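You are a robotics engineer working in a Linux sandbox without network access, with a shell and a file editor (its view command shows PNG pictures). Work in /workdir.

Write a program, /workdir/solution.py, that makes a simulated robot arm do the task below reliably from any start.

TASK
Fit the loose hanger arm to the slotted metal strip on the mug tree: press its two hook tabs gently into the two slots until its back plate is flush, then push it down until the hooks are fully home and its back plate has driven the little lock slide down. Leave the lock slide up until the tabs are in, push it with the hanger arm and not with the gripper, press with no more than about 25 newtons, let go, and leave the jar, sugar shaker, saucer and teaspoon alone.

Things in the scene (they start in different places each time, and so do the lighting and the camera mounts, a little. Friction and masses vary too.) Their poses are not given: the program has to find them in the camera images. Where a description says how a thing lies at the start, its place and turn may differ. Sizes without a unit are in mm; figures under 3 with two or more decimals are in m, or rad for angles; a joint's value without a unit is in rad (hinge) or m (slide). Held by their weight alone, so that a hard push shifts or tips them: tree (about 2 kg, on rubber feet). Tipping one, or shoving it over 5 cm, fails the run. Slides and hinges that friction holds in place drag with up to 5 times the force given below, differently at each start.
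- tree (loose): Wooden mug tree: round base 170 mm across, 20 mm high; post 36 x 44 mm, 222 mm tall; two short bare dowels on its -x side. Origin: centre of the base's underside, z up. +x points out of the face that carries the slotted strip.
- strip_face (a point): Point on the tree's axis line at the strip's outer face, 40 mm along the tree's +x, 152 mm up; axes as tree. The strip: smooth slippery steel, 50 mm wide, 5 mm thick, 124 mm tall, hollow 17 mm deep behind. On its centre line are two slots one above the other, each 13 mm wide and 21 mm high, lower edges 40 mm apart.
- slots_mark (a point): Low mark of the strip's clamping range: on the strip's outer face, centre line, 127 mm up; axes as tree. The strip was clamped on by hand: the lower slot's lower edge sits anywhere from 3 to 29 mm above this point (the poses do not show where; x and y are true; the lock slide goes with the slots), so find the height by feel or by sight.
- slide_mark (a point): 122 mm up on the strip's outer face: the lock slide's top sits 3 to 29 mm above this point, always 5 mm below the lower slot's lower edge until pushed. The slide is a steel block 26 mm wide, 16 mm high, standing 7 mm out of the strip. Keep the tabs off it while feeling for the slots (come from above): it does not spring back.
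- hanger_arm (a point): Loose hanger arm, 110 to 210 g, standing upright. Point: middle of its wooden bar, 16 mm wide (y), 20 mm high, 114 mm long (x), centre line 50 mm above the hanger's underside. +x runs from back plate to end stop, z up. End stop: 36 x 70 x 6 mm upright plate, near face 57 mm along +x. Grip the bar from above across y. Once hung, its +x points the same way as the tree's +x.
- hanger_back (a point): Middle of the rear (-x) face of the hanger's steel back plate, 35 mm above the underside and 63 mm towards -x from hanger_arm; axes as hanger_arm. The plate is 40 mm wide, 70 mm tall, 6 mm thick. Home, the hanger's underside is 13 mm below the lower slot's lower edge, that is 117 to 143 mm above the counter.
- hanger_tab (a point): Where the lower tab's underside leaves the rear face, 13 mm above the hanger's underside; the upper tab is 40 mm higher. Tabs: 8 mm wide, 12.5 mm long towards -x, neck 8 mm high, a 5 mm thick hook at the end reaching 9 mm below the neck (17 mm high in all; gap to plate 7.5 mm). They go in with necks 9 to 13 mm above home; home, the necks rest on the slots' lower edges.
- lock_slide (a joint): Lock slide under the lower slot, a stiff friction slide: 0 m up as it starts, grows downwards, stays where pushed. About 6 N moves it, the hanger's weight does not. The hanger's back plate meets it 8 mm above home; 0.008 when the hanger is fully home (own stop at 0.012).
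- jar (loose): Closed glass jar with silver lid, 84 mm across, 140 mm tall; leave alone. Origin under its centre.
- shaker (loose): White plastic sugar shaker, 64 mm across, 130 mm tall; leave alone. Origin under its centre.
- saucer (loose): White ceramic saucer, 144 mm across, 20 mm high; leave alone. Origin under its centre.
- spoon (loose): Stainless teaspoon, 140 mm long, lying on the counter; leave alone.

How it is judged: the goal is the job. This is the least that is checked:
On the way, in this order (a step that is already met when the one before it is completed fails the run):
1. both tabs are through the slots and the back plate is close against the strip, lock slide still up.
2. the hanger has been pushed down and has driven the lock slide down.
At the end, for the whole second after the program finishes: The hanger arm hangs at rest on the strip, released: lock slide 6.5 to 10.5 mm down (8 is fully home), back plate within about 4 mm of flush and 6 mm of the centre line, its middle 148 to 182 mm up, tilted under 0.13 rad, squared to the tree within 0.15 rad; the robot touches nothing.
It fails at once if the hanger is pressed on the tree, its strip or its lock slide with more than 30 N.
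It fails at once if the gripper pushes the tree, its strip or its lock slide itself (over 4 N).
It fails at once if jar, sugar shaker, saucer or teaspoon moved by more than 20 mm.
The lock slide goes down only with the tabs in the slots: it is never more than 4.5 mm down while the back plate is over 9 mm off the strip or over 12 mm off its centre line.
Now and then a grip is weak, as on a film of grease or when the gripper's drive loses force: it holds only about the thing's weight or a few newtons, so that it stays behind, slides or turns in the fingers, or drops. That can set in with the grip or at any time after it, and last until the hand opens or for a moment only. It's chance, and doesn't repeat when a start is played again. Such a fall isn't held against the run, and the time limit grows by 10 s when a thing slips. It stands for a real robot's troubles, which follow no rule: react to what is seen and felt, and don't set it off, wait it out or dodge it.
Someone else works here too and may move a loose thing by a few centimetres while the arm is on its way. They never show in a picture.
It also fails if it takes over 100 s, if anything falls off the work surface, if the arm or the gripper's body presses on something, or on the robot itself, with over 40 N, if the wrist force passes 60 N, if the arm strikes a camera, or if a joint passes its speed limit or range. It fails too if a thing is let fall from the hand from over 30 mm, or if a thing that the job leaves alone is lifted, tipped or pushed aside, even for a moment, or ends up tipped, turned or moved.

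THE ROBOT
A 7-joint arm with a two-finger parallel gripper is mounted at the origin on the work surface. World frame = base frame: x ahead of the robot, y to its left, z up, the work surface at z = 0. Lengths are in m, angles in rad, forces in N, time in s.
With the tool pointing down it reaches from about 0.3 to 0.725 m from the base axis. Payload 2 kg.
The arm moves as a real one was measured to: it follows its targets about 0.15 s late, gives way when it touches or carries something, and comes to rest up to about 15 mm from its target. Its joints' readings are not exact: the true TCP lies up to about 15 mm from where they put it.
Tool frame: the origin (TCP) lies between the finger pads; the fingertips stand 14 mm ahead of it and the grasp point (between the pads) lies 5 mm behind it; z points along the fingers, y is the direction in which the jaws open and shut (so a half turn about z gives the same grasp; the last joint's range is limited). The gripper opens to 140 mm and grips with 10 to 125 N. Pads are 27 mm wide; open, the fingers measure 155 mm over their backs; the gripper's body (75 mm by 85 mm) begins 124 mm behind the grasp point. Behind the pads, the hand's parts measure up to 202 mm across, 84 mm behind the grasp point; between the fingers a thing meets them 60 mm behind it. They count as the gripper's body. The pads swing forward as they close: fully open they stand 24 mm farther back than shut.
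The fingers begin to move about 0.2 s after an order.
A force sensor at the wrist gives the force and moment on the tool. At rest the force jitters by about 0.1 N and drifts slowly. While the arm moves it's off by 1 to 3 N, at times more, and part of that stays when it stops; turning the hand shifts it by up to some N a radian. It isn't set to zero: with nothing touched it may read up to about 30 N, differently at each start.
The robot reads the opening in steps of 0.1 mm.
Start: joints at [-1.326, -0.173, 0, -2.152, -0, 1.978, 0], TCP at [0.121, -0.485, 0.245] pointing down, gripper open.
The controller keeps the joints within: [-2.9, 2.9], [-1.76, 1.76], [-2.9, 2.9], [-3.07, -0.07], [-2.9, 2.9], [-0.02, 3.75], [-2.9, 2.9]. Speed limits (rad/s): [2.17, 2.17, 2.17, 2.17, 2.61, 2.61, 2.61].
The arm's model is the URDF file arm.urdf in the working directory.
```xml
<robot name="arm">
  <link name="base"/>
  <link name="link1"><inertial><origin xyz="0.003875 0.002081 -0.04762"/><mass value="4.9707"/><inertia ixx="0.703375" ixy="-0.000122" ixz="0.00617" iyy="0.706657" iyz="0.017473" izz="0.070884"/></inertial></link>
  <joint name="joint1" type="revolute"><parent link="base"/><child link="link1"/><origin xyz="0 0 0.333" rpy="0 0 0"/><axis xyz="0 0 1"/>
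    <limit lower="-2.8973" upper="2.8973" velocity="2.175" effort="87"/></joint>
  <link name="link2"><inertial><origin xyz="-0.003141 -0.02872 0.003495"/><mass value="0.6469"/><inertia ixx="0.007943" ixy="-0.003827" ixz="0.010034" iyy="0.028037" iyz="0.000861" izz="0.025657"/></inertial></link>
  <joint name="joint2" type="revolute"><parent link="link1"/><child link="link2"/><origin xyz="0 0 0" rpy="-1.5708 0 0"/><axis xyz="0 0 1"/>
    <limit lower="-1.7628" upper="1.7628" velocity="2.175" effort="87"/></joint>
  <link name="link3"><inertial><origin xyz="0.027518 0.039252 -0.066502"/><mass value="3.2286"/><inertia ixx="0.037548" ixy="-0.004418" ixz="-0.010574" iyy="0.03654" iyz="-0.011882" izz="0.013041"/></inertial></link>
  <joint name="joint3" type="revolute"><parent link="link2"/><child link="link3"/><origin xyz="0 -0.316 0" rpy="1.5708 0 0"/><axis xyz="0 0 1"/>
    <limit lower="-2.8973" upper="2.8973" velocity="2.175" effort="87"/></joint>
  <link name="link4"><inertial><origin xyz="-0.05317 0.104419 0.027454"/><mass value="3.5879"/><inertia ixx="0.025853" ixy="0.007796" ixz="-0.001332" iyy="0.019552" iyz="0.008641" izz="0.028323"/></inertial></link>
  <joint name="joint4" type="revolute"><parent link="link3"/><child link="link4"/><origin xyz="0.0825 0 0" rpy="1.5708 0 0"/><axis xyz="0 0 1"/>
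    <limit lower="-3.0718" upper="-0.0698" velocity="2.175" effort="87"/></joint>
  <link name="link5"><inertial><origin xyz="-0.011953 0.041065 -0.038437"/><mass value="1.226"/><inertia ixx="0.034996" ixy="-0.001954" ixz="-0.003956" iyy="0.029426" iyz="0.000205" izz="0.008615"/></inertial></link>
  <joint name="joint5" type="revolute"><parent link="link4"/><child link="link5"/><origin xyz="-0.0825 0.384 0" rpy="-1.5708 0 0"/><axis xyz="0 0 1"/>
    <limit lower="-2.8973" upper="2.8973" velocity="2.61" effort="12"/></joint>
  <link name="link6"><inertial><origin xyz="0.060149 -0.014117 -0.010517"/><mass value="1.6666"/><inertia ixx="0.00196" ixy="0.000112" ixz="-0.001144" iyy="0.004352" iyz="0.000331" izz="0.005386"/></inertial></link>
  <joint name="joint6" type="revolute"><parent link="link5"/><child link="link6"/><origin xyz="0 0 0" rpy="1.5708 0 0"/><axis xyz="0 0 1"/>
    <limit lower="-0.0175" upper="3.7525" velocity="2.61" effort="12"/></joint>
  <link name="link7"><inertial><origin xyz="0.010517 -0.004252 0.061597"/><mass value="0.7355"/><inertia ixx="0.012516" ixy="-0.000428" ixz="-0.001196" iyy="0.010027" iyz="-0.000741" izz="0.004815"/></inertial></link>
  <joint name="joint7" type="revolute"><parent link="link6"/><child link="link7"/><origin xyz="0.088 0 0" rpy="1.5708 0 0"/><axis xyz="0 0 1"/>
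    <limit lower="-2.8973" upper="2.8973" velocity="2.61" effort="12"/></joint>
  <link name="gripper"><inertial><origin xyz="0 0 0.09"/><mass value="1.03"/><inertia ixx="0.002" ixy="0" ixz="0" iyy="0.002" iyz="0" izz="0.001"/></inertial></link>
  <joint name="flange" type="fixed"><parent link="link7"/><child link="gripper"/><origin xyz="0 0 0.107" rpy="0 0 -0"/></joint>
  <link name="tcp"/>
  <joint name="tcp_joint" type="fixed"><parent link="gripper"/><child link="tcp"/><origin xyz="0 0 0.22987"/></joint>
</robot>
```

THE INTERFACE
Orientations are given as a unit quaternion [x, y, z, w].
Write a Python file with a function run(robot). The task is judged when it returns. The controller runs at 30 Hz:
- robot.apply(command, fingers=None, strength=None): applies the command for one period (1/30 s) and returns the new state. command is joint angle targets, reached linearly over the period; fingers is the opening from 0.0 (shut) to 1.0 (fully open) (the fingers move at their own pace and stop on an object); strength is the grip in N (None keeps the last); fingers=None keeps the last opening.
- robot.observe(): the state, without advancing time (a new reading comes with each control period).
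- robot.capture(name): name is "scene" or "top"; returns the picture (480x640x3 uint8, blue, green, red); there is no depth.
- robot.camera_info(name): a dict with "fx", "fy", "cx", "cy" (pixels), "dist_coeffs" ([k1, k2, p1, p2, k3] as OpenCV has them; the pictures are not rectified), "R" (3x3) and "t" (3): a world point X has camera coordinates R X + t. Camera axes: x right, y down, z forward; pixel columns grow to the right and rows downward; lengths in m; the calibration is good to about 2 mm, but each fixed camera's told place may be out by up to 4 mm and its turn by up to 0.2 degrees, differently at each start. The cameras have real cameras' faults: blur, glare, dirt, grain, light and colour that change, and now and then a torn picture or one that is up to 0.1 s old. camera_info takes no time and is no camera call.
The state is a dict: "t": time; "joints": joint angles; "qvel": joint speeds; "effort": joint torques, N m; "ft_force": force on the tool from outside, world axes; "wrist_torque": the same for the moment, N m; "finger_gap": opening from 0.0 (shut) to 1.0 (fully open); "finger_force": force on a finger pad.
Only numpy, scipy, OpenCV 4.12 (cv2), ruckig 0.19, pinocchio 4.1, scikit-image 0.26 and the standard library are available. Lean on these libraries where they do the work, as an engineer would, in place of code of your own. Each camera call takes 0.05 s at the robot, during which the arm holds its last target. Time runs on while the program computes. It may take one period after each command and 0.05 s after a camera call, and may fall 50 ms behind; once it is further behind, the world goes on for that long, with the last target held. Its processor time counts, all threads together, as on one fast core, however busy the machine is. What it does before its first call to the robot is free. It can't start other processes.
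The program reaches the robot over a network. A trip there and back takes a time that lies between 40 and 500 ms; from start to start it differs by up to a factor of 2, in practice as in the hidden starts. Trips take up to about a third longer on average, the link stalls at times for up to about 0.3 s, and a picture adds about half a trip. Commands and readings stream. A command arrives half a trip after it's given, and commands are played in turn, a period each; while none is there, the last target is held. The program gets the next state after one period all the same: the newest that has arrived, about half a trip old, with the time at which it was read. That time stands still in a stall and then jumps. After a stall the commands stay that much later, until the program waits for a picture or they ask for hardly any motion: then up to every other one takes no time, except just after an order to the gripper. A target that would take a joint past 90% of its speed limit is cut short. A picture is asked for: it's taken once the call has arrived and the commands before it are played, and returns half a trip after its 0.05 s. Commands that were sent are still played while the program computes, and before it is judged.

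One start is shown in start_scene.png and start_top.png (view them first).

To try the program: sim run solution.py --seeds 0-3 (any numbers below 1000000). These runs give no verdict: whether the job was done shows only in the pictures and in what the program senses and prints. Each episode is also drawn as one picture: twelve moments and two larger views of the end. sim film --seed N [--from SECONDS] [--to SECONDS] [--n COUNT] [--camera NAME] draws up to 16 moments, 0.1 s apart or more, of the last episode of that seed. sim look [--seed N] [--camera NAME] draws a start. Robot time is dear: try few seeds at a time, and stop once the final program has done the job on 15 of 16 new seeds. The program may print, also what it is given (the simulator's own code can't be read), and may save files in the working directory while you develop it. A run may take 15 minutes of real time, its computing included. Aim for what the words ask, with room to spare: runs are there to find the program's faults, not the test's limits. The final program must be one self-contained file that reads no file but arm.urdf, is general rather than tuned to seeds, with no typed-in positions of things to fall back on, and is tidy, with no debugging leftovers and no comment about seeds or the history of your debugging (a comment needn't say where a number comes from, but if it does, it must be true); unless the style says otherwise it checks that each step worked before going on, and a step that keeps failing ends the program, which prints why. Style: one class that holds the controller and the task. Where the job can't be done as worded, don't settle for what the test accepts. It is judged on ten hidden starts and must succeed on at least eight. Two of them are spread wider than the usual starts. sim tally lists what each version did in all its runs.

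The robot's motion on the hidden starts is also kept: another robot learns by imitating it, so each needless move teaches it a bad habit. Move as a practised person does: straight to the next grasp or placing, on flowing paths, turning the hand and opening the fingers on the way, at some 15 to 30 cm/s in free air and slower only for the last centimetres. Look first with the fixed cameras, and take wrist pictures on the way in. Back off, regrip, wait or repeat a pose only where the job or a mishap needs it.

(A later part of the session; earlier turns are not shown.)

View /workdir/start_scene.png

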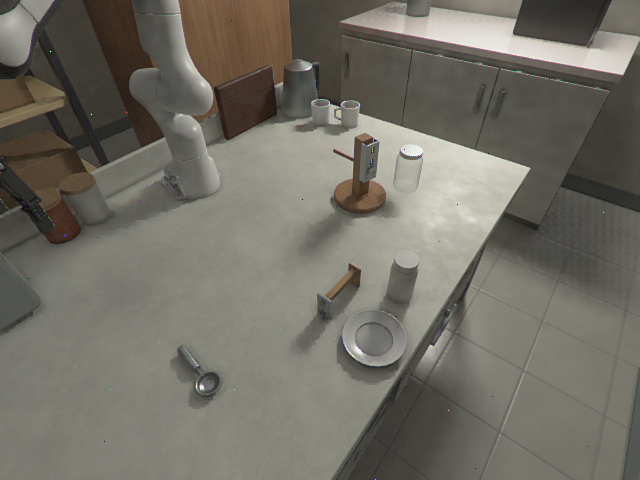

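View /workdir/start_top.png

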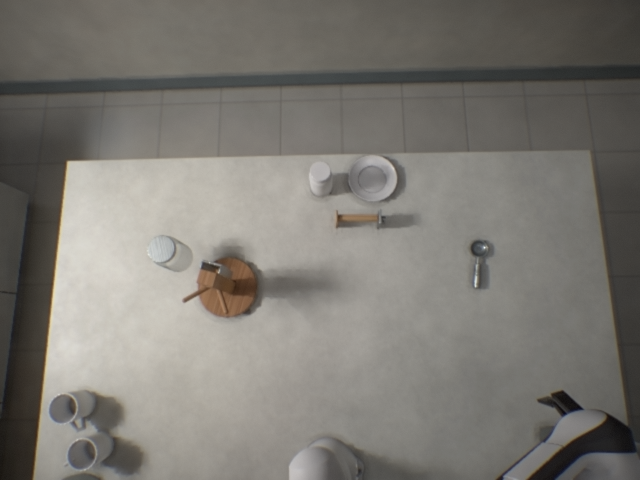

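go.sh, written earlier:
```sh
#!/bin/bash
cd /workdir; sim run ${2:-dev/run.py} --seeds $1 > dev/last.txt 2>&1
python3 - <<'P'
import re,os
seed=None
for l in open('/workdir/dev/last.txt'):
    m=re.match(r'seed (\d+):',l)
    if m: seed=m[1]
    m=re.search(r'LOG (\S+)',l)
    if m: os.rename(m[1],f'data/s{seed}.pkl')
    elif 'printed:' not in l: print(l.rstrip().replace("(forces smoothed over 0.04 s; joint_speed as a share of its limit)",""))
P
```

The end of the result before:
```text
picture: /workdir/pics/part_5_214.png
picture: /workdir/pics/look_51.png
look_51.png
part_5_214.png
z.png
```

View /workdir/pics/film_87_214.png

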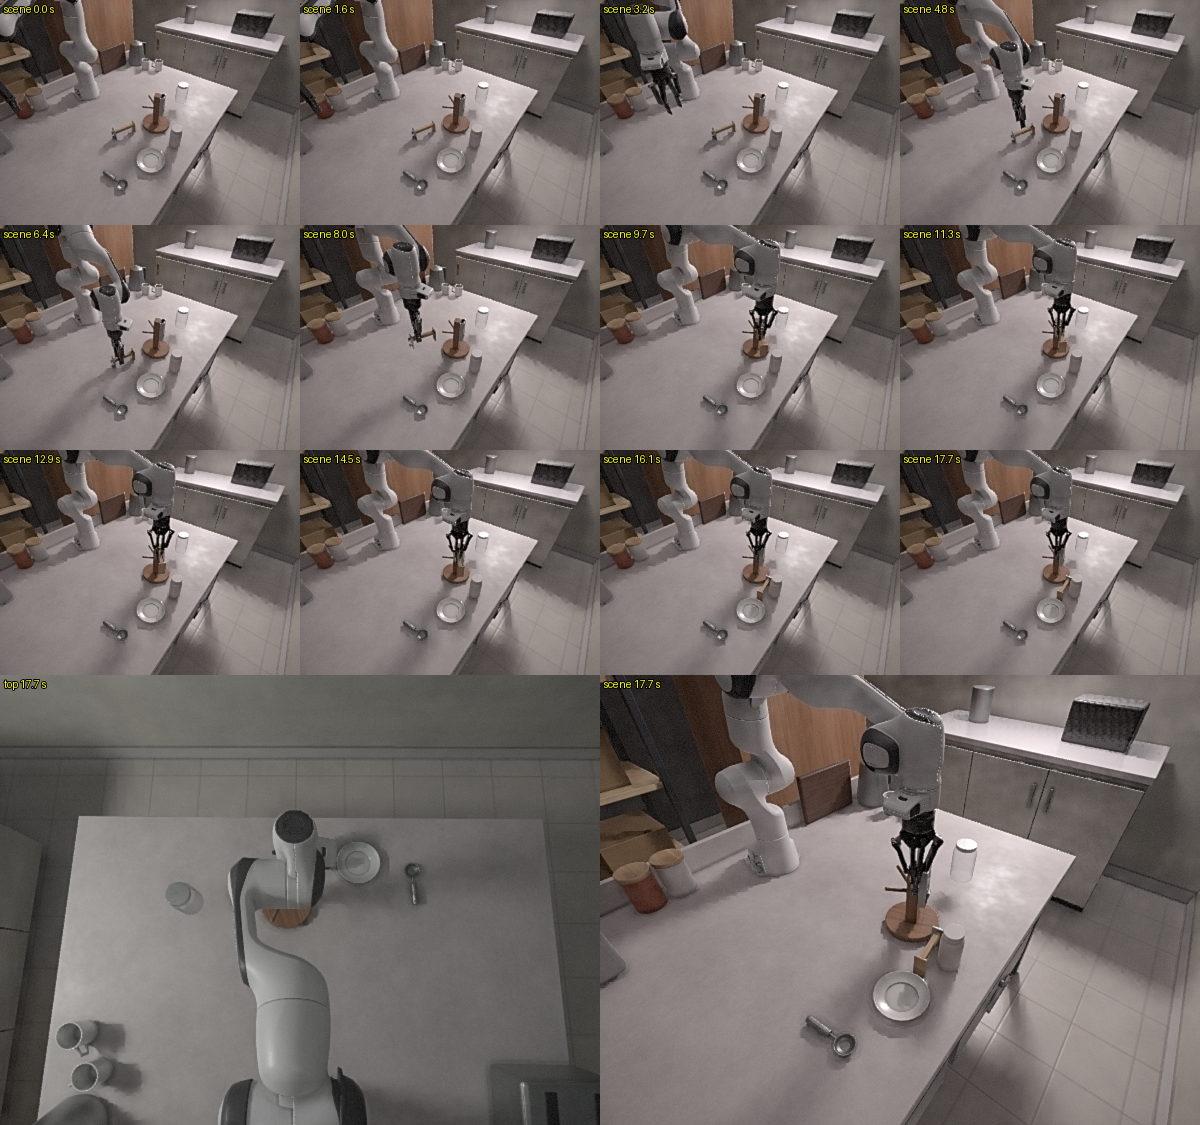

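```bash
cd /workdir && cat dev/grab.py; cat dev/tags.txt | head -3; sed -n '/^def match_upright/,/^def fit_tree/p' solution.py
```

View /workdir/pics/look_51.png

```text
import numpy as np, cv2, json, time, os, glob
def run(robot):
    info={c:{k:np.asarray(v).tolist() for k,v in robot.camera_info(c).items()} for c in('scene','top')}
    tag='data/h%08d'%int(abs(info['scene']['t'][0])*1e8)
    for c in('scene','top'):
        im=robot.capture(c); cv2.imwrite(f'{tag}_{c}0.png',im)
    json.dump(info,open(tag+'_info.json','w'))
    print(tag,robot.observe()['t'])
seed 1: ran (1.74 s)	    data/h46134596 0.3917
seed 2: ran (1.9 s)	    data/h44890615 0.5167
seed 3: ran (1.72 s)	    data/h44872405 0.3667
def match_upright(views, bodies, guess, turns, reach, covers):
    """A thing on the counter near a guess (x, y, yaw, ...): roughly where each view has it, and the mean match."""
    guesses = np.array([np.r_[guess[:2], guess[2] + turn, guess[3:]] for turn in turns])
    matches = [match(view, "wood", [bodies(view, g) for g in guesses], reach, cover)
               for view, cover in zip(views, covers)]
    scores = np.mean([scores for _, scores in matches], 0)
    best = scores.argmax()
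    found = np.tile(guesses[best], (len(views), 1))
    for place, view, (shifts, _) in zip(found, views, matches):
        place[:3] += shift_for(view, np.r_[guess[:2], 0.06], shifts[best])
    return found, scores[best]


def fit_tree(view, tree, slot_spread, blurs, cover=()):
```

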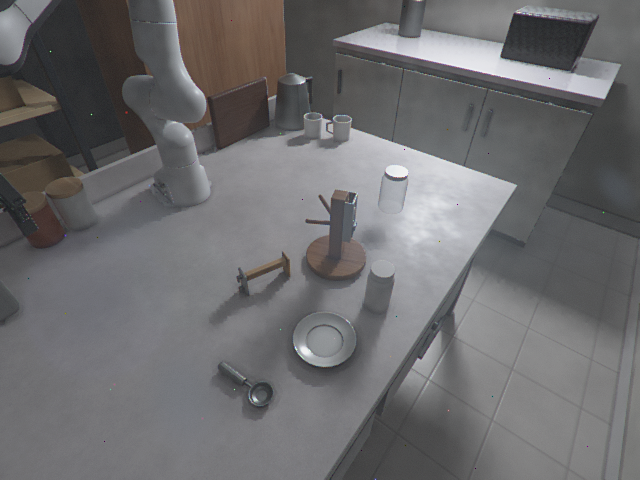

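```bash
cd /workdir && cat > dev/grab.sh <<'E'
#!/bin/bash
cd /workdir; sim run dev/grab.py --seeds $1 > dev/last.txt 2>&1
python3 - <<'P'
import re,os
for l in open('/workdir/dev/last.txt'):
    m=re.match(r'seed (\d+):',l)
    if m: seed=int(m[1])
    m=re.search(r'(data/h\d+)',l)
    if m:
        for e in('_info.json','_scene0.png','_top0.png'): os.rename(m[1]+e,'data/g%03d%s'%(seed,e))
P
E
chmod +x dev/grab.sh; dev/grab.sh 214; cat > dev/y.py <<'E'
import sys; sys.path.insert(0,'/workdir/dev')
from fake import *
np.set_printoptions(precision=2)
r=Fake(214); views=[S.make_view(r.info[c],r.capture(c)) for c in('scene','top')]
g=np.r_[S.spot_tree(views),0,.143]; turns=np.arange(-12,12)*np.pi/12; print(g,turns)
for v in views:
    sh,sc=S.match(v,'wood',[S.tree_bodies(v,np.r_[g[:2],a,g[3]]) for a in turns],6); print(sc); print(sh.T)
t=r.task=S.HangerFitter(r); t.survey(); print(t.tree)
ims=[]
for v in views:
    c=S.project(v,np.r_[g[:2],.11]); ims+=[overlay(v,S.tree_bodies(v,t.tree),c,130,4,l) for l in(0,1)]
    w=dict(v,image=np.dstack([np.clip(v['wood']*300+80,0,255).astype(np.uint8)]*3)); ims.append(overlay(w,[],c,130,4,0))
sheet(ims,3)
E
OMP_NUM_THREADS=1 python3 dev/y.py
```

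View /workdir/pics/z.png

```text
[0.58 0.06 0.   0.14] [-3.14 -2.88 -2.62 -2.36 -2.09 -1.83 -1.57 -1.31 -1.05 -0.79 -0.52 -0.26  0.    0.26  0.52  0.79  1.05  1.31  1.57  1.83  2.09  2.36  2.62  2.88]
[0.57 0.58 0.6  0.59 0.6  0.62 0.66 0.71 0.77 0.77 0.74 0.71 0.68 0.68 0.67 0.59 0.57 0.55 0.55 0.58 0.59 0.56 0.56 0.56]
[[ 0  1  1  1  1  1  1  1  1  2  1  1  1  0  1  0  1  0  0  0  1  1  0  0]
 [-2 -2 -2 -2 -2 -2 -2 -2 -2 -3 -2 -2 -2 -1 -2 -3 -2 -2 -1 -1 -2 -1 -2 -2]]
[0.78 0.79 0.79 0.79 0.79 0.8  0.82 0.84 0.86 0.87 0.9  0.92 0.95 0.96 0.96 0.93 0.9  0.87 0.85 0.84 0.82 0.79 0.78 0.77]
[[-1 -1 -1 -1 -1 -1 -1 -1 -1 -1 -1 -1 -1 -1 -1 -2 -2 -2 -1 -1 -1 -1 -1 -1]
 [ 2  2  2  2  2  2  1  1  1  1  1  1  1  1  1  1  1  1  1  1  1  2  2  2]]
[ 0.58  0.06 -0.83  0.16]
```

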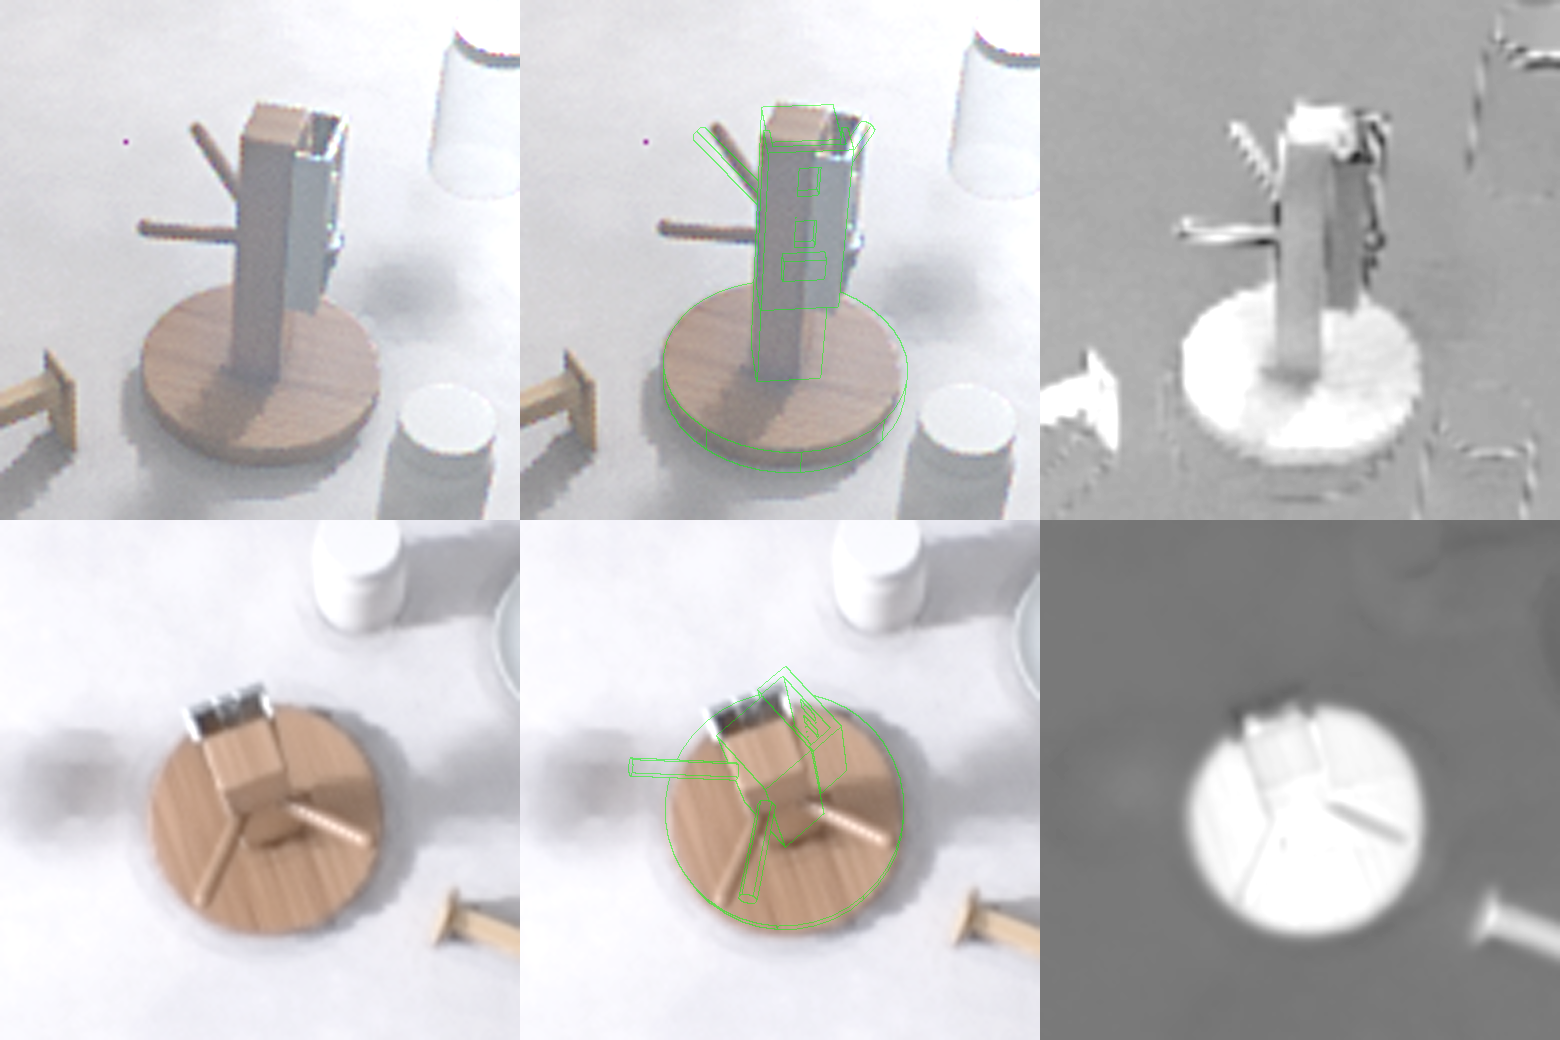

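```bash
cd /workdir && dev/grab.sh 300-359; ls data/g3*_info.json | wc -l; cat > dev/y2.py <<'E'
import sys,glob; sys.path.insert(0,'/workdir/dev')
from fake import *
from multiprocessing import Pool
turns=np.arange(-12,12)*np.pi/12
def one(seed):
    r=Fake(seed); views=[S.make_view(r.info[c],r.capture(c)) for c in('scene','top')]
    g=np.r_[S.spot_tree(views),0,.143]; W=[];M=[]; t0=time.process_time()
    for v in views:
        G=[np.r_[g[:2],a,g[3]] for a in turns]
        sh,sc=S.match(v,'wood',[S.tree_bodies(v,x) for x in G],6); W.append(sc)
        d=S.shift_for(v,np.r_[g[:2],.06],np.median(sh,0)); G=[x+np.r_[d,0] for x in G]
        roi=S.window(v,[b for x in G[::3] for b in S.tree_bodies(v,x)],4)
        M.append([S.misfit(v,S.tree_bodies(v,x),roi) for x in G])
    dt=time.process_time()-t0
    t=r.task=S.HangerFitter(r); t.survey()
    return seed,np.array(W),np.array(M),t.tree,t.hanger,dt
seeds=sorted(int(f[6:9]) for f in glob.glob('data/g*_info.json'))
with Pool(4) as P: R=P.map(one,seeds)
pickle.dump(R,open('dev/y2.pkl','wb'))
for seed,W,M,tree,h,dt in R:
    far=abs(S.wrap(turns-tree[2]))>.55
    mar=lambda s:s[~far].max()-s[far].max()
    m=[mar(W[0]),mar(W[1]),mar(W.mean(0)),mar(-M[0]),mar(-M[1]),mar(-M.sum(0))]
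    if min(m[:3])<.025 or min(m[3:])<.03: print(seed,tree.round(2),np.round(m,2),round(dt,2))
E
OMP_NUM_THREADS=1 python3 dev/y2.py
```

```text
60
0 [ 0.5   0.07 -0.45  0.16] [0.03 0.02 0.02 0.03 0.1  0.23] 0.94
1 [ 0.55 -0.15  0.42  0.13] [0.08 0.01 0.04 0.19 0.06 0.25] 0.74
4 [ 0.46  0.25 -0.39  0.15] [ 0.05 -0.01  0.06  0.21  0.03  0.49] 0.76
5 [ 0.55 -0.21 -0.19  0.16] [ 0.04  0.01  0.03 -0.01  0.27  0.26] 0.75
6 [ 0.49  0.13 -0.1   0.13] [0.05 0.01 0.05 0.09 0.17 0.28] 0.87
11 [ 0.57  0.12 -0.42  0.15] [0.08 0.02 0.05 0.22 0.22 0.68] 0.81
12 [ 0.59 -0.28 -0.3   0.16] [0.13 0.02 0.09 0.51 0.11 0.62] 1.08
15 [ 0.45  0.1  -0.4   0.16] [0.02 0.03 0.04 0.06 0.23 0.33] 0.63
16 [ 0.57 -0.14 -0.13  0.15] [0.06 0.02 0.03 0.13 0.22 0.43] 0.7
17 [ 0.62  0.13 -0.09  0.13] [0.1  0.02 0.06 0.08 0.24 0.54] 0.62
18 [ 0.61 -0.2  -0.37  0.14] [0.11 0.02 0.07 0.11 0.26 0.44] 1.09
22 [ 0.52 -0.19  0.13  0.15] [0.11 0.02 0.06 0.15 0.24 0.35] 0.74
23 [ 0.5   0.09 -0.35  0.14] [0.05 0.02 0.06 0.27 0.25 0.54] 0.69
214 [ 0.58  0.06 -0.83  0.16] [ 0.06 -0.06  0.   -0.38 -0.39 -0.78] 0.65
301 [ 0.43 -0.17 -0.1   0.16] [ 0.02  0.02  0.02 -0.15  0.03 -0.13] 0.85
302 [ 0.37 -0.24  0.05  0.16] [0.05 0.01 0.03 0.09 0.5  0.64] 1.08
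303 [ 0.56 -0.13 -0.21  0.14] [0.11 0.01 0.06 0.17 0.43 0.67] 0.69
307 [0.42 0.2  0.4  0.13] [0.07 0.02 0.06 0.29 0.12 0.56] 0.72
309 [0.51 0.19 0.15 0.13] [0.04 0.02 0.05 0.18 0.2  0.55] 0.76
310 [0.5  0.12 0.19 0.13] [0.06 0.02 0.05 0.15 0.31 0.52] 0.84
312 [ 0.41  0.14 -0.44  0.16] [ 0.01  0.02  0.04  0.06 -0.02  0.12] 0.82
316 [0.6  0.04 0.05 0.15] [-0.05  0.04  0.    0.14  0.47  0.68] 0.69
318 [ 0.51  0.25 -0.37  0.15] [0.06 0.01 0.06 0.14 0.18 0.39] 0.85
322 [ 0.51 -0.21 -0.22  0.15] [0.06 0.02 0.04 0.15 0.51 0.73] 0.96
326 [0.56 0.23 0.41 0.14] [0.01 0.01 0.05 0.16 0.23 0.51] 0.83
327 [ 0.62  0.18 -0.32  0.15] [0.08 0.02 0.06 0.17 0.43 0.66] 0.91
328 [0.42 0.23 0.16 0.14] [ 0.04 -0.01  0.04  0.07  0.17  0.36] 0.82
330 [ 0.43  0.25 -0.2   0.14] [0.09 0.01 0.08 0.31 0.21 0.81] 0.82
331 [ 0.61 -0.18 -0.18  0.15] [0.07 0.02 0.04 0.05 0.25 0.35] 1.04
332 [0.39 0.23 0.15 0.15] [0.07 0.   0.06 0.3  0.18 0.59] 0.84
335 [ 0.41 -0.24 -0.11  0.14] [0.06 0.01 0.03 0.28 0.23 0.51] 0.95
338 [ 0.52 -0.3   0.09  0.15] [0.07 0.03 0.04 0.01 0.31 0.29] 0.8
339 [ 0.55 -0.24  0.34  0.14] [0.07 0.02 0.05 0.09 0.43 0.51] 0.77
340 [0.6  0.1  0.17 0.14] [-0.03  0.02  0.02  0.27  0.21  0.57] 0.92
342 [ 0.4   0.22 -0.35  0.15] [0.06 0.02 0.06 0.07 0.27 0.35] 0.56
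345 [ 0.53 -0.18 -0.29  0.16] [0.1  0.02 0.06 0.45 0.46 0.93] 0.77
348 [ 0.5  -0.27  0.12  0.16] [0.05 0.02 0.02 0.09 0.18 0.17] 0.75
350 [ 0.54 -0.19  0.15  0.15] [0.07 0.01 0.03 0.11 0.22 0.33] 0.69
351 [0.39 0.25 0.07 0.15] [0.02 0.01 0.05 0.17 0.26 0.51] 0.77
352 [ 0.6  -0.14  0.14  0.14] [0.09 0.01 0.05 0.09 0.2  0.29] 0.71
353 [0.47 0.2  0.22 0.13] [0.05 0.02 0.07 0.19 0.33 0.52] 0.59
354 [ 0.61 -0.18  0.41  0.15] [0.09 0.02 0.06 0.29 0.13 0.42] 0.7
357 [ 0.36 -0.24  0.46  0.15] [0.1  0.02 0.06 0.28 0.37 0.67] 0.8
358 [0.56 0.06 0.15 0.13] [-0.02  0.04  0.03  0.07  0.21  0.39] 0.59
```

```bash
cd /workdir && cp solution.py dev/v14.py && cat > dev/y3.py <<'E'
import sys,glob; sys.path.insert(0,'/workdir/dev')
from fake import *
from multiprocessing import Pool
turns=np.arange(-12,12)*np.pi/12
def fit_both(views,found,yaw):
    top=S.fit_tree(views[1],np.r_[found[1][:2],yaw,.143],.01,[2,2,1,1,0])
    tree=S.fit_tree(views[0],np.r_[found[0][:2],top[2],.143],.015,[2,2,1])
    return S.fit_tree(views[0],S.scan_slot_height(views[0],tree),.005,[1,0,0]),top
def one(seed):
    r=Fake(seed); views=[S.make_view(r.info[c],r.capture(c)) for c in('scene','top')]
    g=np.r_[S.spot_tree(views),0,.143]
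    m=[S.match_upright([v],S.tree_bodies,g,turns,6,[()]) for v in views]; found=[x[0][0] for x in m]
    rois=[S.window(v,[b for a in(0,2,4) for b in S.tree_bodies(v,np.r_[f[:2],a,.143])],6) for v,f in zip(views,found)]
    C=[fit_both(views,found,y) for y in sorted({f[2] for f in found})]
    M=[sum(S.misfit(v,S.tree_bodies(v,t),roi) for v,t,roi in zip(views,c,rois)) for c in C]
    tree,top=C[np.argmin(M)]; trees=[S.tree_bodies(v,t) for v,t in zip(views,(tree,top))]
    gb=S.spot_bar(views,trees,.055); H=[]
    for flip in(0,np.pi):
        f,s=S.match_upright(views,S.standing_bodies,gb,flip+np.array([-.1,0,.1]),6,trees)
        hs=[S.fit_standing(v,x,lambda b:S.far_to_near(v,b,t)) for v,x,t in zip(views,f,trees)]
        if not flip: ro=[S.window(v,S.standing_bodies(v,h),12) for v,h in zip(views,hs)]
        H.append((s,[S.misfit(v,S.far_to_near(v,S.standing_bodies(v,h),t),roi) for v,h,t,roi in zip(views,hs,trees,ro)],hs))
    return dict(seed=seed,guess=[f[2] for f in found],sc=[x[1] for x in m],C=C,M=M,H=H)
seeds=sorted(int(f[6:9]) for f in glob.glob('data/g*_info.json'))
with Pool(4) as P: R=P.map(one,seeds)
pickle.dump(R,open('dev/y3.pkl','wb'))
np.set_printoptions(precision=2)
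print('differ',np.bincount([round(abs(S.wrap(r['guess'][0]-r['guess'][1]))/(np.pi/12)) for r in R]))
for r in R:
    y=np.array([[c[0][2],c[1][2]] for c in r['C']]); h=np.array([c[0][3] for c in r['C']])
    if np.ptp(y)>.06 or np.ptp(h)>.002: print(r['seed'],np.array(r['guess']),y.ravel(),h*1e3,np.array(r['M']))
print('min tree score',np.sort([np.mean(r['sc']) for r in R])[:4])
for r in R:
    a,b=sorted(r['H'],key=lambda h:-h[0]); dm=np.subtract(b[1],a[1])
    if a[0]-b[0]<.07 or dm.sum()<.15 or a[0]<.8: print('hanger',r['seed'],round(a[0],2),round(b[0],2),dm)
E
OMP_NUM_THREADS=1 python3 dev/y3.py
```

```text
differ [58 22  1  3  1  2]
4 [-0.26  0.52] [-0.38 -0.4   0.35  0.54] [145.13 141.01] [4.12 5.31]
8 [0.26 0.52] [0.27 0.25 0.28 0.39] [143.58 143.33] [4.69 4.86]
25 [-0.26  0.  ] [-0.09 -0.14 -0.1  -0.07] [135.35 135.73] [3.72 3.75]
214 [-0.79  0.26] [-0.84 -0.8   0.38  0.38] [157.19 148.51] [5.25 3.97]
301 [-0.52  0.26] [-0.38 -0.54  0.4   0.39] [146.7  145.77] [3.71 2.7 ]
303 [-0.26 -0.52] [-0.21 -0.27 -0.2  -0.22] [139. 139.] [3.54 3.52]
316 [-0.79  0.  ] [-0.72 -0.77  0.06  0.03] [147.91 149.13] [4.38 3.4 ]
328 [0.26 0.79] [0.17 0.14 0.68 0.78] [142.57 134.88] [3.69 4.76]
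340 [-1.05  0.26] [-1.13 -1.14  0.16  0.19] [150.98 143.13] [3.82 2.49]
351 [0. 0.] [0.1  0.02] [152.48] [4.66]
358 [-1.05  0.26] [-1.14 -1.15  0.17  0.18] [143.25 133.64] [3.65 2.69]
min tree score [0.78 0.82 0.84 0.84]
hanger 5 0.88 0.81 [ 0.17 -0.03]
hanger 15 0.94 0.88 [0.14 0.07]
hanger 305 0.95 0.69 [ 0.11 -0.02]
hanger 321 0.87 0.78 [ 0.09 -0.  ]
hanger 325 0.96 0.76 [0.1 0. ]
hanger 327 0.94 0.88 [0.1  0.12]
hanger 334 0.94 0.89 [0.05 0.02]
hanger 335 0.87 0.8 [-0.04  0.07]
hanger 337 0.9 0.85 [0.13 0.1 ]
hanger 340 0.94 0.82 [0.04 0.05]
hanger 344 0.94 0.88 [0.2  0.01]
hanger 346 0.94 0.87 [0.16 0.04]
hanger 358 0.93 0.85 [ 0.18 -0.08]
hanger 359 0.92 0.86 [0.1  0.11]
```

```bash
cd /workdir && PYTHONPATH=dev python3 - <<'E'
from ed import Ed
e=Ed()
e.rep('''def fit_standing(view, hanger, scene):''','''def find_tree(views):
    """The tree as the scene view and the top view have it, or None.

    Glare can make wood look like steel. So the turn that each view's colours suggest is refined by edges, and
    the one is kept that explains both pictures best.
    """
    guess, turns = np.r_[spot_tree(views), 0, np.mean(SLOT_RANGE)], np.arange(-12, 12) * np.pi / 12
    matches = [match_upright([view], tree_bodies, guess, turns, 6, [()]) for view in views]
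    if np.mean([score for _, score in matches]) < GOOD_MATCH:
        return None
    places = [found[0] for found, _ in matches]
    rois = [window(view, [body for place in places for body in tree_bodies(view, place)], 9) for view in views]
    pairs = []
    for yaw in {place[2] for place in places}:
        from_top = fit_tree(views[1], np.r_[places[1][:2], yaw, guess[3]], 0.01, [2, 2, 1, 1, 0])
        tree = fit_tree(views[0], np.r_[places[0][:2], from_top[2], guess[3]], 0.015, [2, 2, 1])
        pairs.append((fit_tree(views[0], scan_slot_height(views[0], tree), 0.005, [1, 0, 0]), from_top))
    return min(pairs, key=lambda pair: sum(misfit(view, tree_bodies(view, tree), roi)
                                           for view, tree, roi in zip(views, pair, rois)))


def fit_standing(view, hanger, scene):''')
e.cut('''            guess = np.r_[spot_tree(views), 0, np.mean(SLOT_RANGE)]
            found, score''','''            self.tree[2] += 0.4''','''            pair = find_tree(views)
            if pair is None or abs(wrap(pair[0][2] - pair[1][2])) > 0.15:
                continue
            self.tree, top_tree = pair
''')
e.cut('''            (tree,), _ = match_upright([view], tree_bodies, tree, np.linspace''','''            if np.linalg.norm(tree[:2] - self.tree[:2]) > 0.003''','''            trees = [fit_tree(view, tree + (0, 0, turn, 0), 0.0005, [2, 1, 1, 0, 0], ignored(cover))
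                     for turn in (-0.3, 0, 0.3)]
            roi = window(view, tree_bodies(view, self.tree) + tree_bodies(view, tree), 6)
            tree = min([self.tree] + trees, key=lambda t: misfit(view, tree_bodies(view, t) + cover, roi))
''')
e.rep('''            if gaps[-1] < -TAB_LENGTH - 0.004 or not self.firm():
                return self.pin_and_regrip()
''','''            if not self.firm():
                return self.pin_and_regrip()
            if gaps[-1] < -TAB_LENGTH - 0.004:
                break
''')
e.rep('''            print("The tabs didn't go in.")
            self.move(self.entry((0.004, *self.offset()[1:])) @ self.held, self.entry((0.025, 0, 0.015)) @ self.held,
                      radius=0.005, speed=0.06)
            self.hold(0.1)
''','''            print("The tabs didn't go in.")
            self.back_off(self.offset())
''')
e.rep('''    def insert(self):''','''    def back_off(self, start):
        """Draw the tabs straight out at the side and height of the offset `start`."""
        offsets = (start, (0.004, *start[1:]), (0.025, 0, 0.015))
        self.move(*(self.entry(offset) @ self.held for offset in offsets), radius=0.002, speed=0.06)
        self.hold(0.1)

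    def insert(self):''')
e.rep('''        Returns "home", "stalled" or "slipped", and how far the hand went down after meeting the slide.''','''        Returns "home", "stalled", "slipped" or "missed", and how far the hand went down after meeting the slide.''')
e.rep('''            if travel > SLIDE_TRAVEL + 0.003 or start - height > ENTRY_ABOVE_HOME + 0.006 or not self.firm():
                return "slipped", travel
''','''            if travel > SLIDE_TRAVEL + 0.003 or not self.firm():
                return "slipped", travel
            if start - top > ENTRY_ABOVE_HOME + 0.002:
                return "missed", travel
''')
e.rep('''        """Push the hanger home, let go and look at the result."""
        pushed = 0.
''','''        """Push the hanger home, let go and look at the result. Returns False if it has to be put back."""
        start, pushed = self.offset(), 0.
''')
e.rep('''            print(f"The push {outcome} after {travel / MM:.1f} mm.")
''','''            if outcome == "missed":
                print("The push didn't meet the lock slide.")
                self.back_off(start)
                return False
            print(f"The push {outcome} after {travel / MM:.1f} mm.")
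''')
e.rep('''to the stop and seen hanging.")
''','''to the stop and seen hanging.")
        return True
''')
e.rep('''            if self.bring() and self.insert():
                self.seat()
                return
''','''            if self.bring() and self.insert() and self.seat():
                return
''')
e.rep('''        for attempt in range(2 * TRIES):
            if attempt == TRIES:
''','''        for attempt in range(2 * TRIES):
            if attempt in (2, 4):
''')
e.rep('''    def run(self):
        self.survey()''','''    def run(self):
        """Do the job; after every two attempts that fail, find the things anew."""
        self.survey()''')
e.rep("if attempt in (2, 4):","if attempt and attempt % 2 == 0:")
e.save()
E
awk 'length>120{print FILENAME": "FNR}' solution.py; cat > dev/y4.py <<'E'
import sys,glob,io,contextlib; sys.path.insert(0,'/workdir/dev')
from fake import *
from multiprocessing import Pool
def one(seed):
    r=Fake(seed); t=r.task=S.HangerFitter(r); t0=time.process_time(); t.survey(); cpu=time.process_time()-t0
    v=S.make_view(r.info['scene'],r.capture('scene')); tree,h=t.tree.copy(),t.hanger.copy(); g=np.random.default_rng(seed)
    im=overlay(v,S.far_to_near(v,S.tree_bodies(v,tree),S.standing_bodies(v,h)),S.project(v,np.r_[tree[:2],.14]),92,2); cv2.putText(im,str(seed),(2,12),0,.45,(0,0,255))
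    with contextlib.redirect_stdout(io.StringIO()):
        t.check_tree(v,[]); e0=t.tree-tree; a=g.uniform(0,6.3); d=np.r_[.025*np.cos(a),.025*np.sin(a),g.uniform(-.25,.25)]
        t.tree=tree+np.r_[d,0]; t.check_tree(v,[]); e1=t.tree-tree
    (x,),s=S.match_upright([v],S.standing_bodies,h+d,np.linspace(-.6,.6,9),24,[S.tree_bodies(v,tree)])
    x=S.fit_standing(v,x,lambda b:S.far_to_near(v,b,S.tree_bodies(v,tree)))
    return seed,cpu,e0,e1,x-h,s,im
seeds=sorted(int(f[6:9]) for f in glob.glob('data/g*_info.json'))
with Pool(4) as P: R=P.map(one,seeds)
print('cpu',np.percentile([r[1] for r in R],[50,100]))
for seed,cpu,e0,e1,e2,s,im in R:
    big=lambda e:np.linalg.norm(e[:2])>.003 or abs(e[2])>.06
    if e0.any() or big(e1) or big(e2) or s<.65: print(seed,e0,e1,e2,round(s,2))
sheet([r[-1] for r in R],11)
E
OMP_NUM_THREADS=1 python3 dev/y4.py
```

View /workdir/pics/z.png

```text
cpu [0.7706 1.3203]
```

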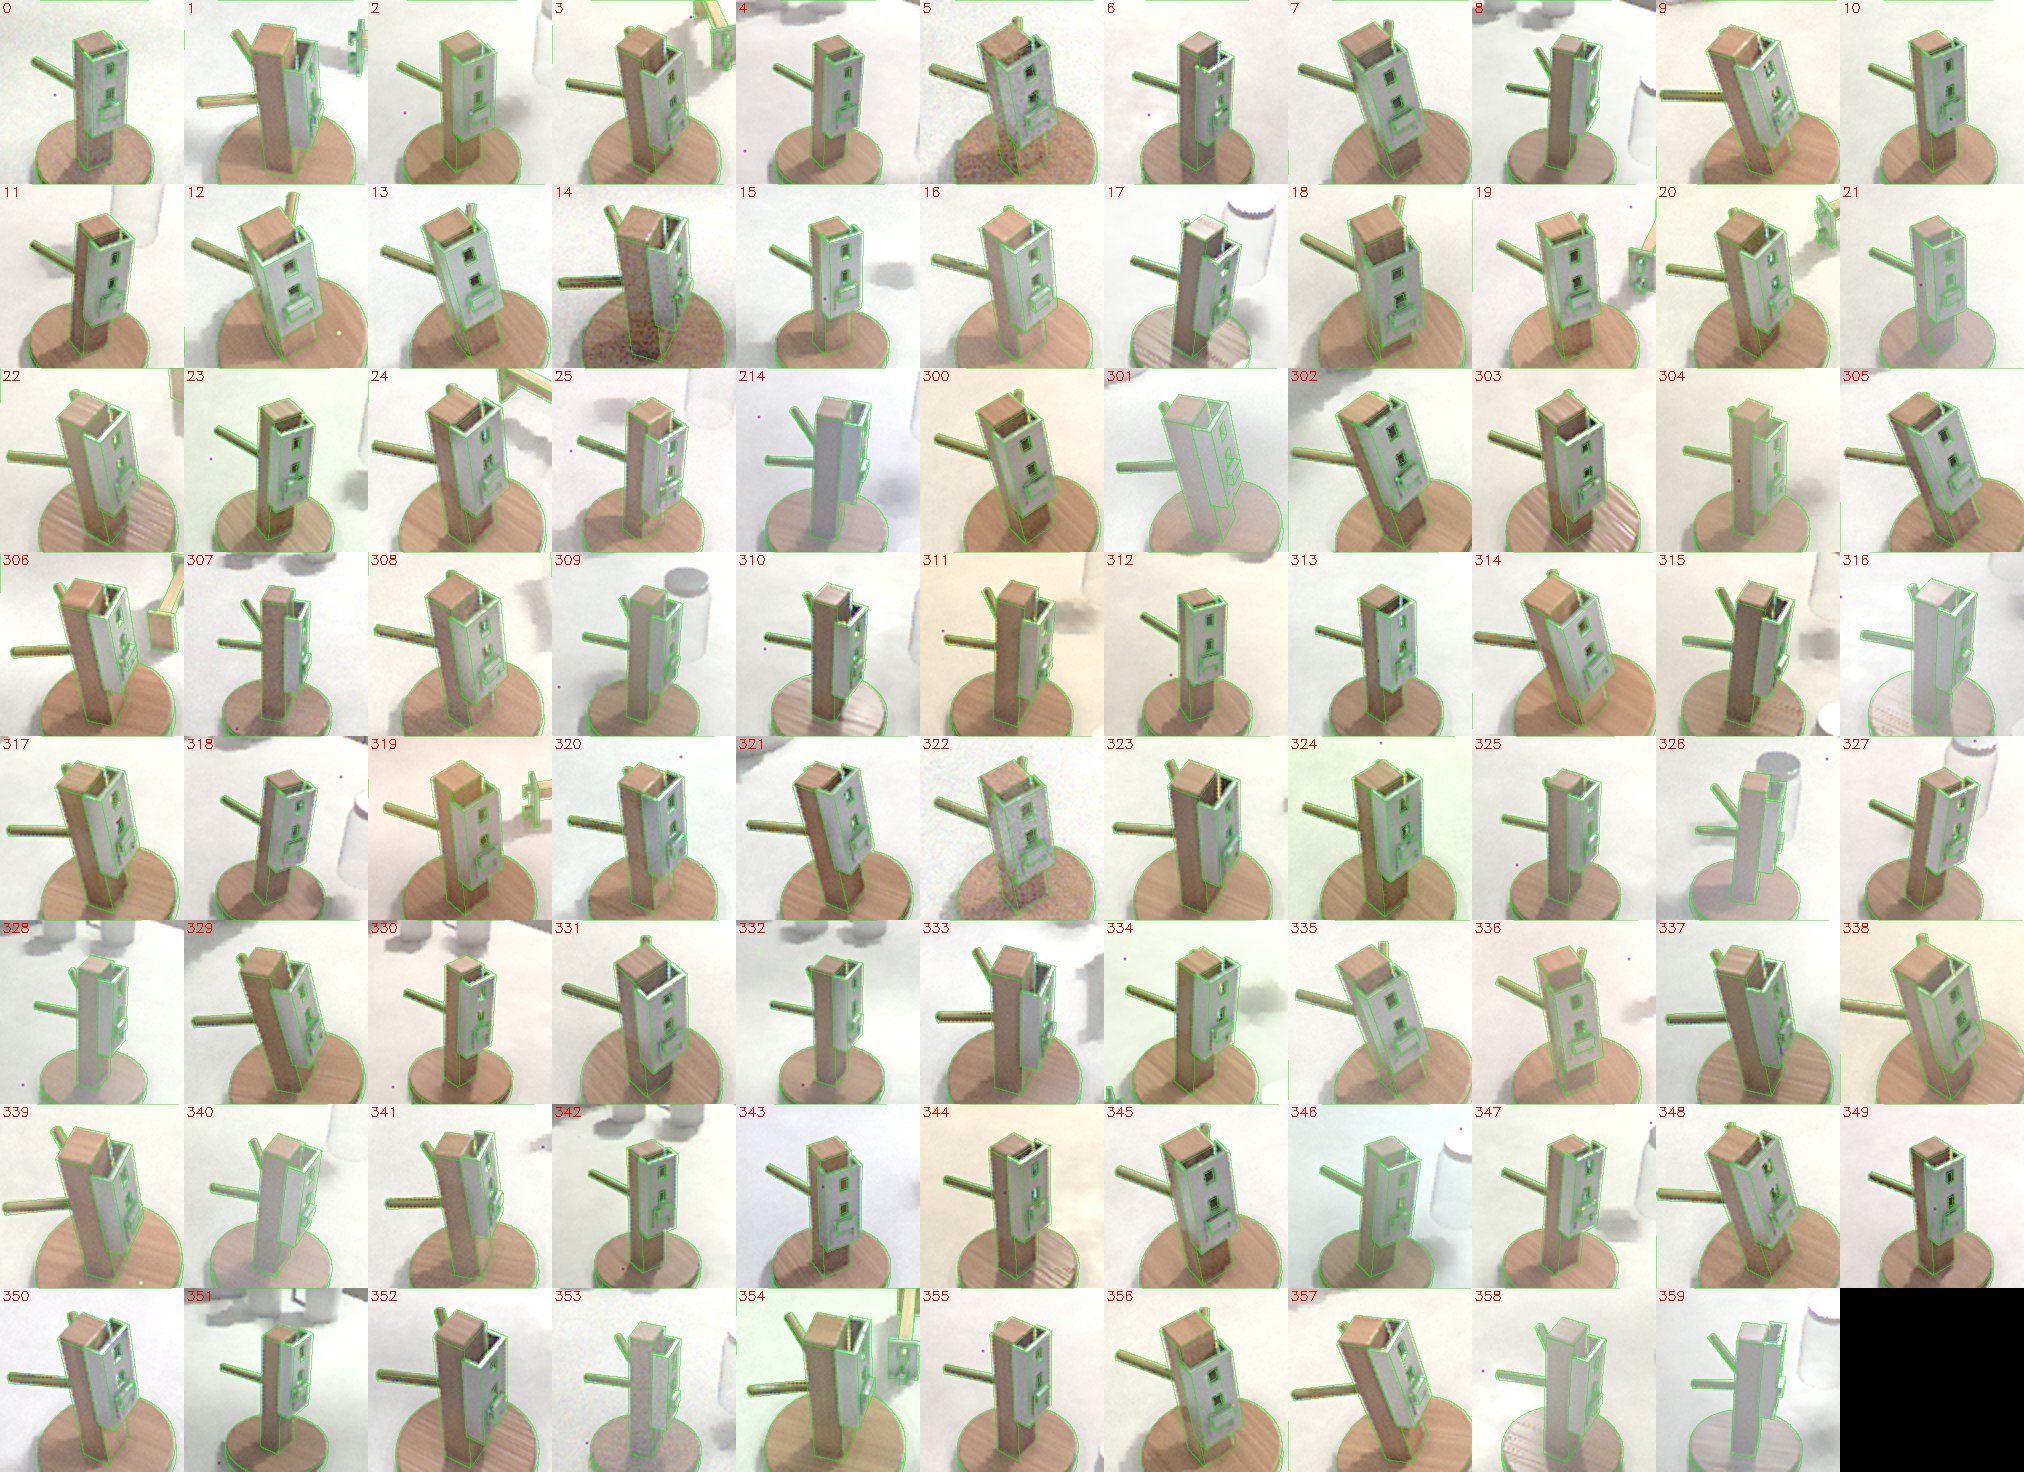

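```bash
cd /workdir && PYTHONPATH=dev python3 - <<'E'
from ed import Ed
e=Ed()
e.rep("if pair is None or abs(wrap(pair[0][2] - pair[1][2])) > 0.15:","if pair is None:")
e.save()
E
cat > dev/wrong.py <<'E'
import sys; sys.path.insert(0,'/workdir/dev')
import run as R, numpy as np, v14
S=R.S
class P(S.HangerFitter):
    def survey(s):
        if s.tree is None: v14.HangerFitter.survey(s)
        else: super().survey()
        print('survey',s.tree)
    def check_tree(s,*a): pass
def run(robot): R.run(robot,P)
E
dev/go.sh 214 dev/wrong.py; cp data/s214.pkl data/wrong214.pk; for s in 214 301 359; do dev/go.sh $s; done
cat > dev/res.py <<'E'
import sys; sys.path.insert(0,'/workdir/dev')
from an import *
for s in sys.argv[1:]:
    d=load(s); l=[l for l in d['log'] if 'enter' in l['ph']][-1]
    ent=S.strip_pose(l['tree'])@S.pose(l['fs']+np.array((.0755,0,.048)))
    print(s,'shift',l['fs']*1e3,'offset',(S.carry(S.relative(ent,fk(l['state']['joints'])@np.linalg.inv(l['held'])),S.TAB_POINT)-S.TAB_POINT)*1e3,'slide s',sum('slide' in l['ph'] for l in d['log'])/30)
E
OMP_NUM_THREADS=1 python3 dev/res.py 214 301 359
```

```text
seed 214: ran (62.61 s, 2.65 s of it while the program computed)
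  peaks : {'wrist_N': 17.59, 'joint_speed': 0.6}; upsets: ['hanger was moved 24 mm at 3.1 s']
    survey [ 0.5813  0.0637 -0.8256  0.1572]
    The tabs didn't go in.
    The push didn't meet the lock slide.
    The push didn't meet the lock slide.
    survey [0.5808 0.0597 0.3808 0.1485]
    The hanger is home: pushed 9.6 mm to the stop and seen hanging.
seed 214 drawn, picture: /workdir/pics/film_149_214.png
1 run
seed 214: ran (19.64 s, 1.45 s of it while the program computed)
  peaks : {'wrist_N': 18.02, 'joint_speed': 0.54}; upsets: ['hanger was moved 24 mm at 3.6 s']
    The hanger is home: pushed 9.4 mm to the stop and seen hanging.
seed 214 drawn, picture: /workdir/pics/film_150_214.png
1 run
seed 301: ran (18.12 s, 1.45 s of it while the program computed)
  peaks : {'wrist_N': 15.39, 'joint_speed': 0.37}; upsets: ['hanger was moved 23 mm at 4.1 s']
    The hanger is home: pushed 9.3 mm to the stop and seen hanging.
seed 301 drawn, picture: /workdir/pics/film_151_301.png
1 run
seed 359: ran (20.49 s, 1.68 s of it while the program computed)
  peaks : {'wrist_N': 17.62, 'joint_speed': 0.44}; upsets: ['hanger was moved 20 mm at 3.6 s']
    The hanger is home: pushed 9.3 mm to the stop and seen hanging.
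seed 359 drawn, picture: /workdir/pics/film_152_359.png
1 run
214 shift [-1.2447  0.0105 -0.0075] offset [-11.4142  -1.3887  -0.6075] slide s 1.3666666666666667
301 shift [-2.359   0.4741 -0.46  ] offset [-12.1298   0.3302  -1.2103] slide s 1.2
359 shift [-0.1096  0.4973 -0.3391] offset [-11.4288   0.1109  -0.3033] slide s 1.4666666666666666
```

```bash
cd /workdir && awk 'length>120{print FILENAME": "FNR}' solution.py; grep -nE "seed|debug|probe" solution.py; for w in $(grep -oE '^(def [a-z_]+|[A-Z_]+ =|    def [a-z_]+)' solution.py | sed 's/def //;s/ =//'); do c=$(grep -cw $w solution.py); [ $c -lt 2 ] && echo unused $w; done; python3 - <<'E'
import ast
t=ast.parse(open('solution.py').read())
for f in ast.walk(t):
    if isinstance(f,ast.FunctionDef):
        N=[n for n in ast.walk(f) if isinstance(n,ast.Name)]
        u=({n.id for n in N if isinstance(n.ctx,ast.Store)}|{a.arg for a in f.args.args})-{n.id for n in N if isinstance(n.ctx,ast.Load)}-{'_','self'}
        if u: print(f.name,u)
E
sed -n '/    def survey(self)/,/def check_before_grasp/p;/    def back_off/,$p' solution.py
```

```text
unused __init__
standing_bodies {'view'}
    def survey(self):
        """Find the tree and the standing hanger with both cameras."""
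        for _ in range(TRIES):
            views = [self.look("scene"), self.look("top")]
            pair = find_tree(views)
            if pair is None:
                continue
            self.tree, top_tree = pair
            self.tree[2] += 0.4 * wrap(top_tree[2] - self.tree[2])
            trees = [tree_bodies(views[0], self.tree), tree_bodies(views[1], top_tree)]
            guess = spot_bar(views, trees, BAR_HEIGHT + 0.005)
            turns = np.add.outer([0, np.pi], [-0.1, 0, 0.1]).ravel()
            found, seen = match_upright(views, standing_bodies, guess, turns, 6, trees)
            if seen < GOOD_MATCH:
                continue
            from_top = fit_standing(views[1], found[1], lambda body: far_to_near(views[1], body, trees[1]))
            from_top[:2] += self.tree[:2] - top_tree[:2]
            hidden = share_in_sight(views[0], standing_bodies(views[0], from_top), trees[0]) < 0.5
            start = from_top if hidden else np.r_[found[0][:2], from_top[2]]
            self.hanger = fit_standing(views[0], start, lambda body: far_to_near(views[0], body, trees[0]))
            self.hanger[2] += 0.5 * wrap(from_top[2] - self.hanger[2])
            # Once handled it may have fallen over; then its bar is lower, and the two views disagree on its place.
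            if self.grip is None or np.linalg.norm(self.hanger[:2] - from_top[:2]) < 0.011:
                return
        raise RuntimeError("the cameras don't show the tree and the hanger standing on the counter")

    def survey_again(self):
        """Take the arm out of the cameras' way and find everything anew."""
        if np.linalg.norm(difference(self.rest, self.target)) > 0.01:
            self.follow(self.route(self.rest, HAND_POINTS), fingers=OPENING)
            self.hold(0.1)
        self.survey()

    def check_tree(self, view, cover):
        """Follow the tree if it has been moved."""
        (tree,), score = match_upright([view], tree_bodies, self.tree, [0], 24, [cover])
        if score > FAIR_MATCH and np.linalg.norm(tree[:2] - self.tree[:2]) > 0.0055:
            trees = [fit_tree(view, tree + (0, 0, turn, 0), 0.0005, [2, 1, 1, 0, 0], ignored(cover))
                     for turn in (-0.3, 0, 0.3)]
            roi = window(view, tree_bodies(view, self.tree) + tree_bodies(view, tree), 6)
            tree = min([self.tree] + trees, key=lambda t: misfit(view, tree_bodies(view, t) + cover, roi))
            if np.linalg.norm(tree[:2] - self.tree[:2]) > 0.003:
                print("The tree has been moved.")
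                self.tree = tree

    def check_before_grasp(self):
    def back_off(self, start):
        """Draw the tabs straight out at the side and height of the offset `start`."""
        offsets = (start, (0.004, *start[1:]), (0.025, 0, 0.015))
        self.move(*(self.entry(offset) @ self.held for offset in offsets), radius=0.002, speed=0.06)
        self.hold(0.1)

    def insert(self):
        """Get the tabs through the slots and the plate flush. Returns whether they are."""
        for height, levels, width in SEARCHES:
            self.tare()
            slant = np.array([self.doubt[1, 2] / self.doubt[2, 2], 1])
            gap = self.touch(height * slant)
            if gap is not None:
                straight_in = gap < -0.6 * TAB_LENGTH
                gap += TAB_LENGTH * straight_in
                # An error along the line of sight shows in the gap, so the gap also tells of side and height.
                self.felt_shift += gap * np.r_[1, self.doubt[0, 1:] / (self.doubt[0, 0] + (1.5 * MM) ** 2)]
                found = straight_in or self.feel_for_slots(self.offset(), levels, width)
                if found and self.enter():
                    return True
            print("The tabs didn't go in.")
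            self.back_off(self.offset())
            if not (self.firm() and self.check_in_hand()):
                break
        return False

    def push_home(self):
        """Push down until the force rises at the end of the slide's travel.

        Returns "home", "stalled", "slipped" or "missed", and how far the hand went down after meeting the slide.
        """
        aim = self.offset()
        start = top = aim[2]
        drag, waited = PUSH_LIMIT, 0
        for _ in range(round(6 / DT)):
            push, height = self.felt()[2], self.offset()[2]
            if push < 3 and drag == PUSH_LIMIT:
                top = height
            travel = top - height
            if 0.002 < travel < 0.006:
                drag = push
            limit = min(drag + 7, PUSH_LIMIT)
            waited += push > limit - 1.5
            if travel > SLIDE_TRAVEL + 0.003 or not self.firm():
                return "slipped", travel
            if start - top > ENTRY_ABOVE_HOME + 0.002:
                return "missed", travel
            if travel > SLIDE_TRAVEL - MM and (push > drag + 4 or waited > 0.3 / DT):
                return "home", travel
            if waited > 1 / DT:
                break
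            self.press(aim, (self.yielding()[0], -np.clip(0.0018 * (limit - push), -0.02, 0.02)), free=3)
        return "stalled", travel

    def release(self):
        """Take the force off, let go and draw the fingers off the bar."""
        self.trim[:] = 0
        self.move(self.tool(), speed=0.1, free=AXES)
        self.open()
        self.move(nudged(self.target, -0.075 * self.target[:3, 2]), speed=0.2)

    def seat(self):
        """Push the hanger home, let go and look at the result. Returns False if it has to be put back."""
        start, pushed = self.offset(), 0.
        for _ in range(TRIES):
            outcome, travel = self.push_home()
            pushed += travel
            if outcome == "home" or (outcome == "stalled" and pushed > SLIDE_TRAVEL / 2):
                break
            if outcome == "missed":
                print("The push didn't meet the lock slide.")
                self.back_off(start)
                return False
            print(f"The push {outcome} after {travel / MM:.1f} mm.")
            if not self.pin_and_regrip():
                raise RuntimeError("the hanger was lost at the strip")
        else:
            raise RuntimeError("the hanger won't go home with the force allowed")
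        self.release()
        if not (self.check_hung() or self.check_hung()):
            raise RuntimeError("the hanger was pushed home but isn't seen on the strip")
        print(f"The hanger is home: pushed {pushed / MM:.1f} mm to the stop and seen hanging.")
        return True

    def run(self):
        """Do the job; after every two attempts that fail, find the things anew."""
        self.survey()
        for attempt in range(2 * TRIES):
            if attempt and attempt % 2 == 0:
                self.survey_again()
            if not self.pick():
                continue
            if self.bring() and self.insert() and self.seat():
                return
            self.put_back()
        raise RuntimeError("the hanger couldn't be brought into the slots")


def run(robot):
    try:
        HangerFitter(robot).run()
    except RuntimeError as reason:
        print(f"Giving up: {reason}.")
```

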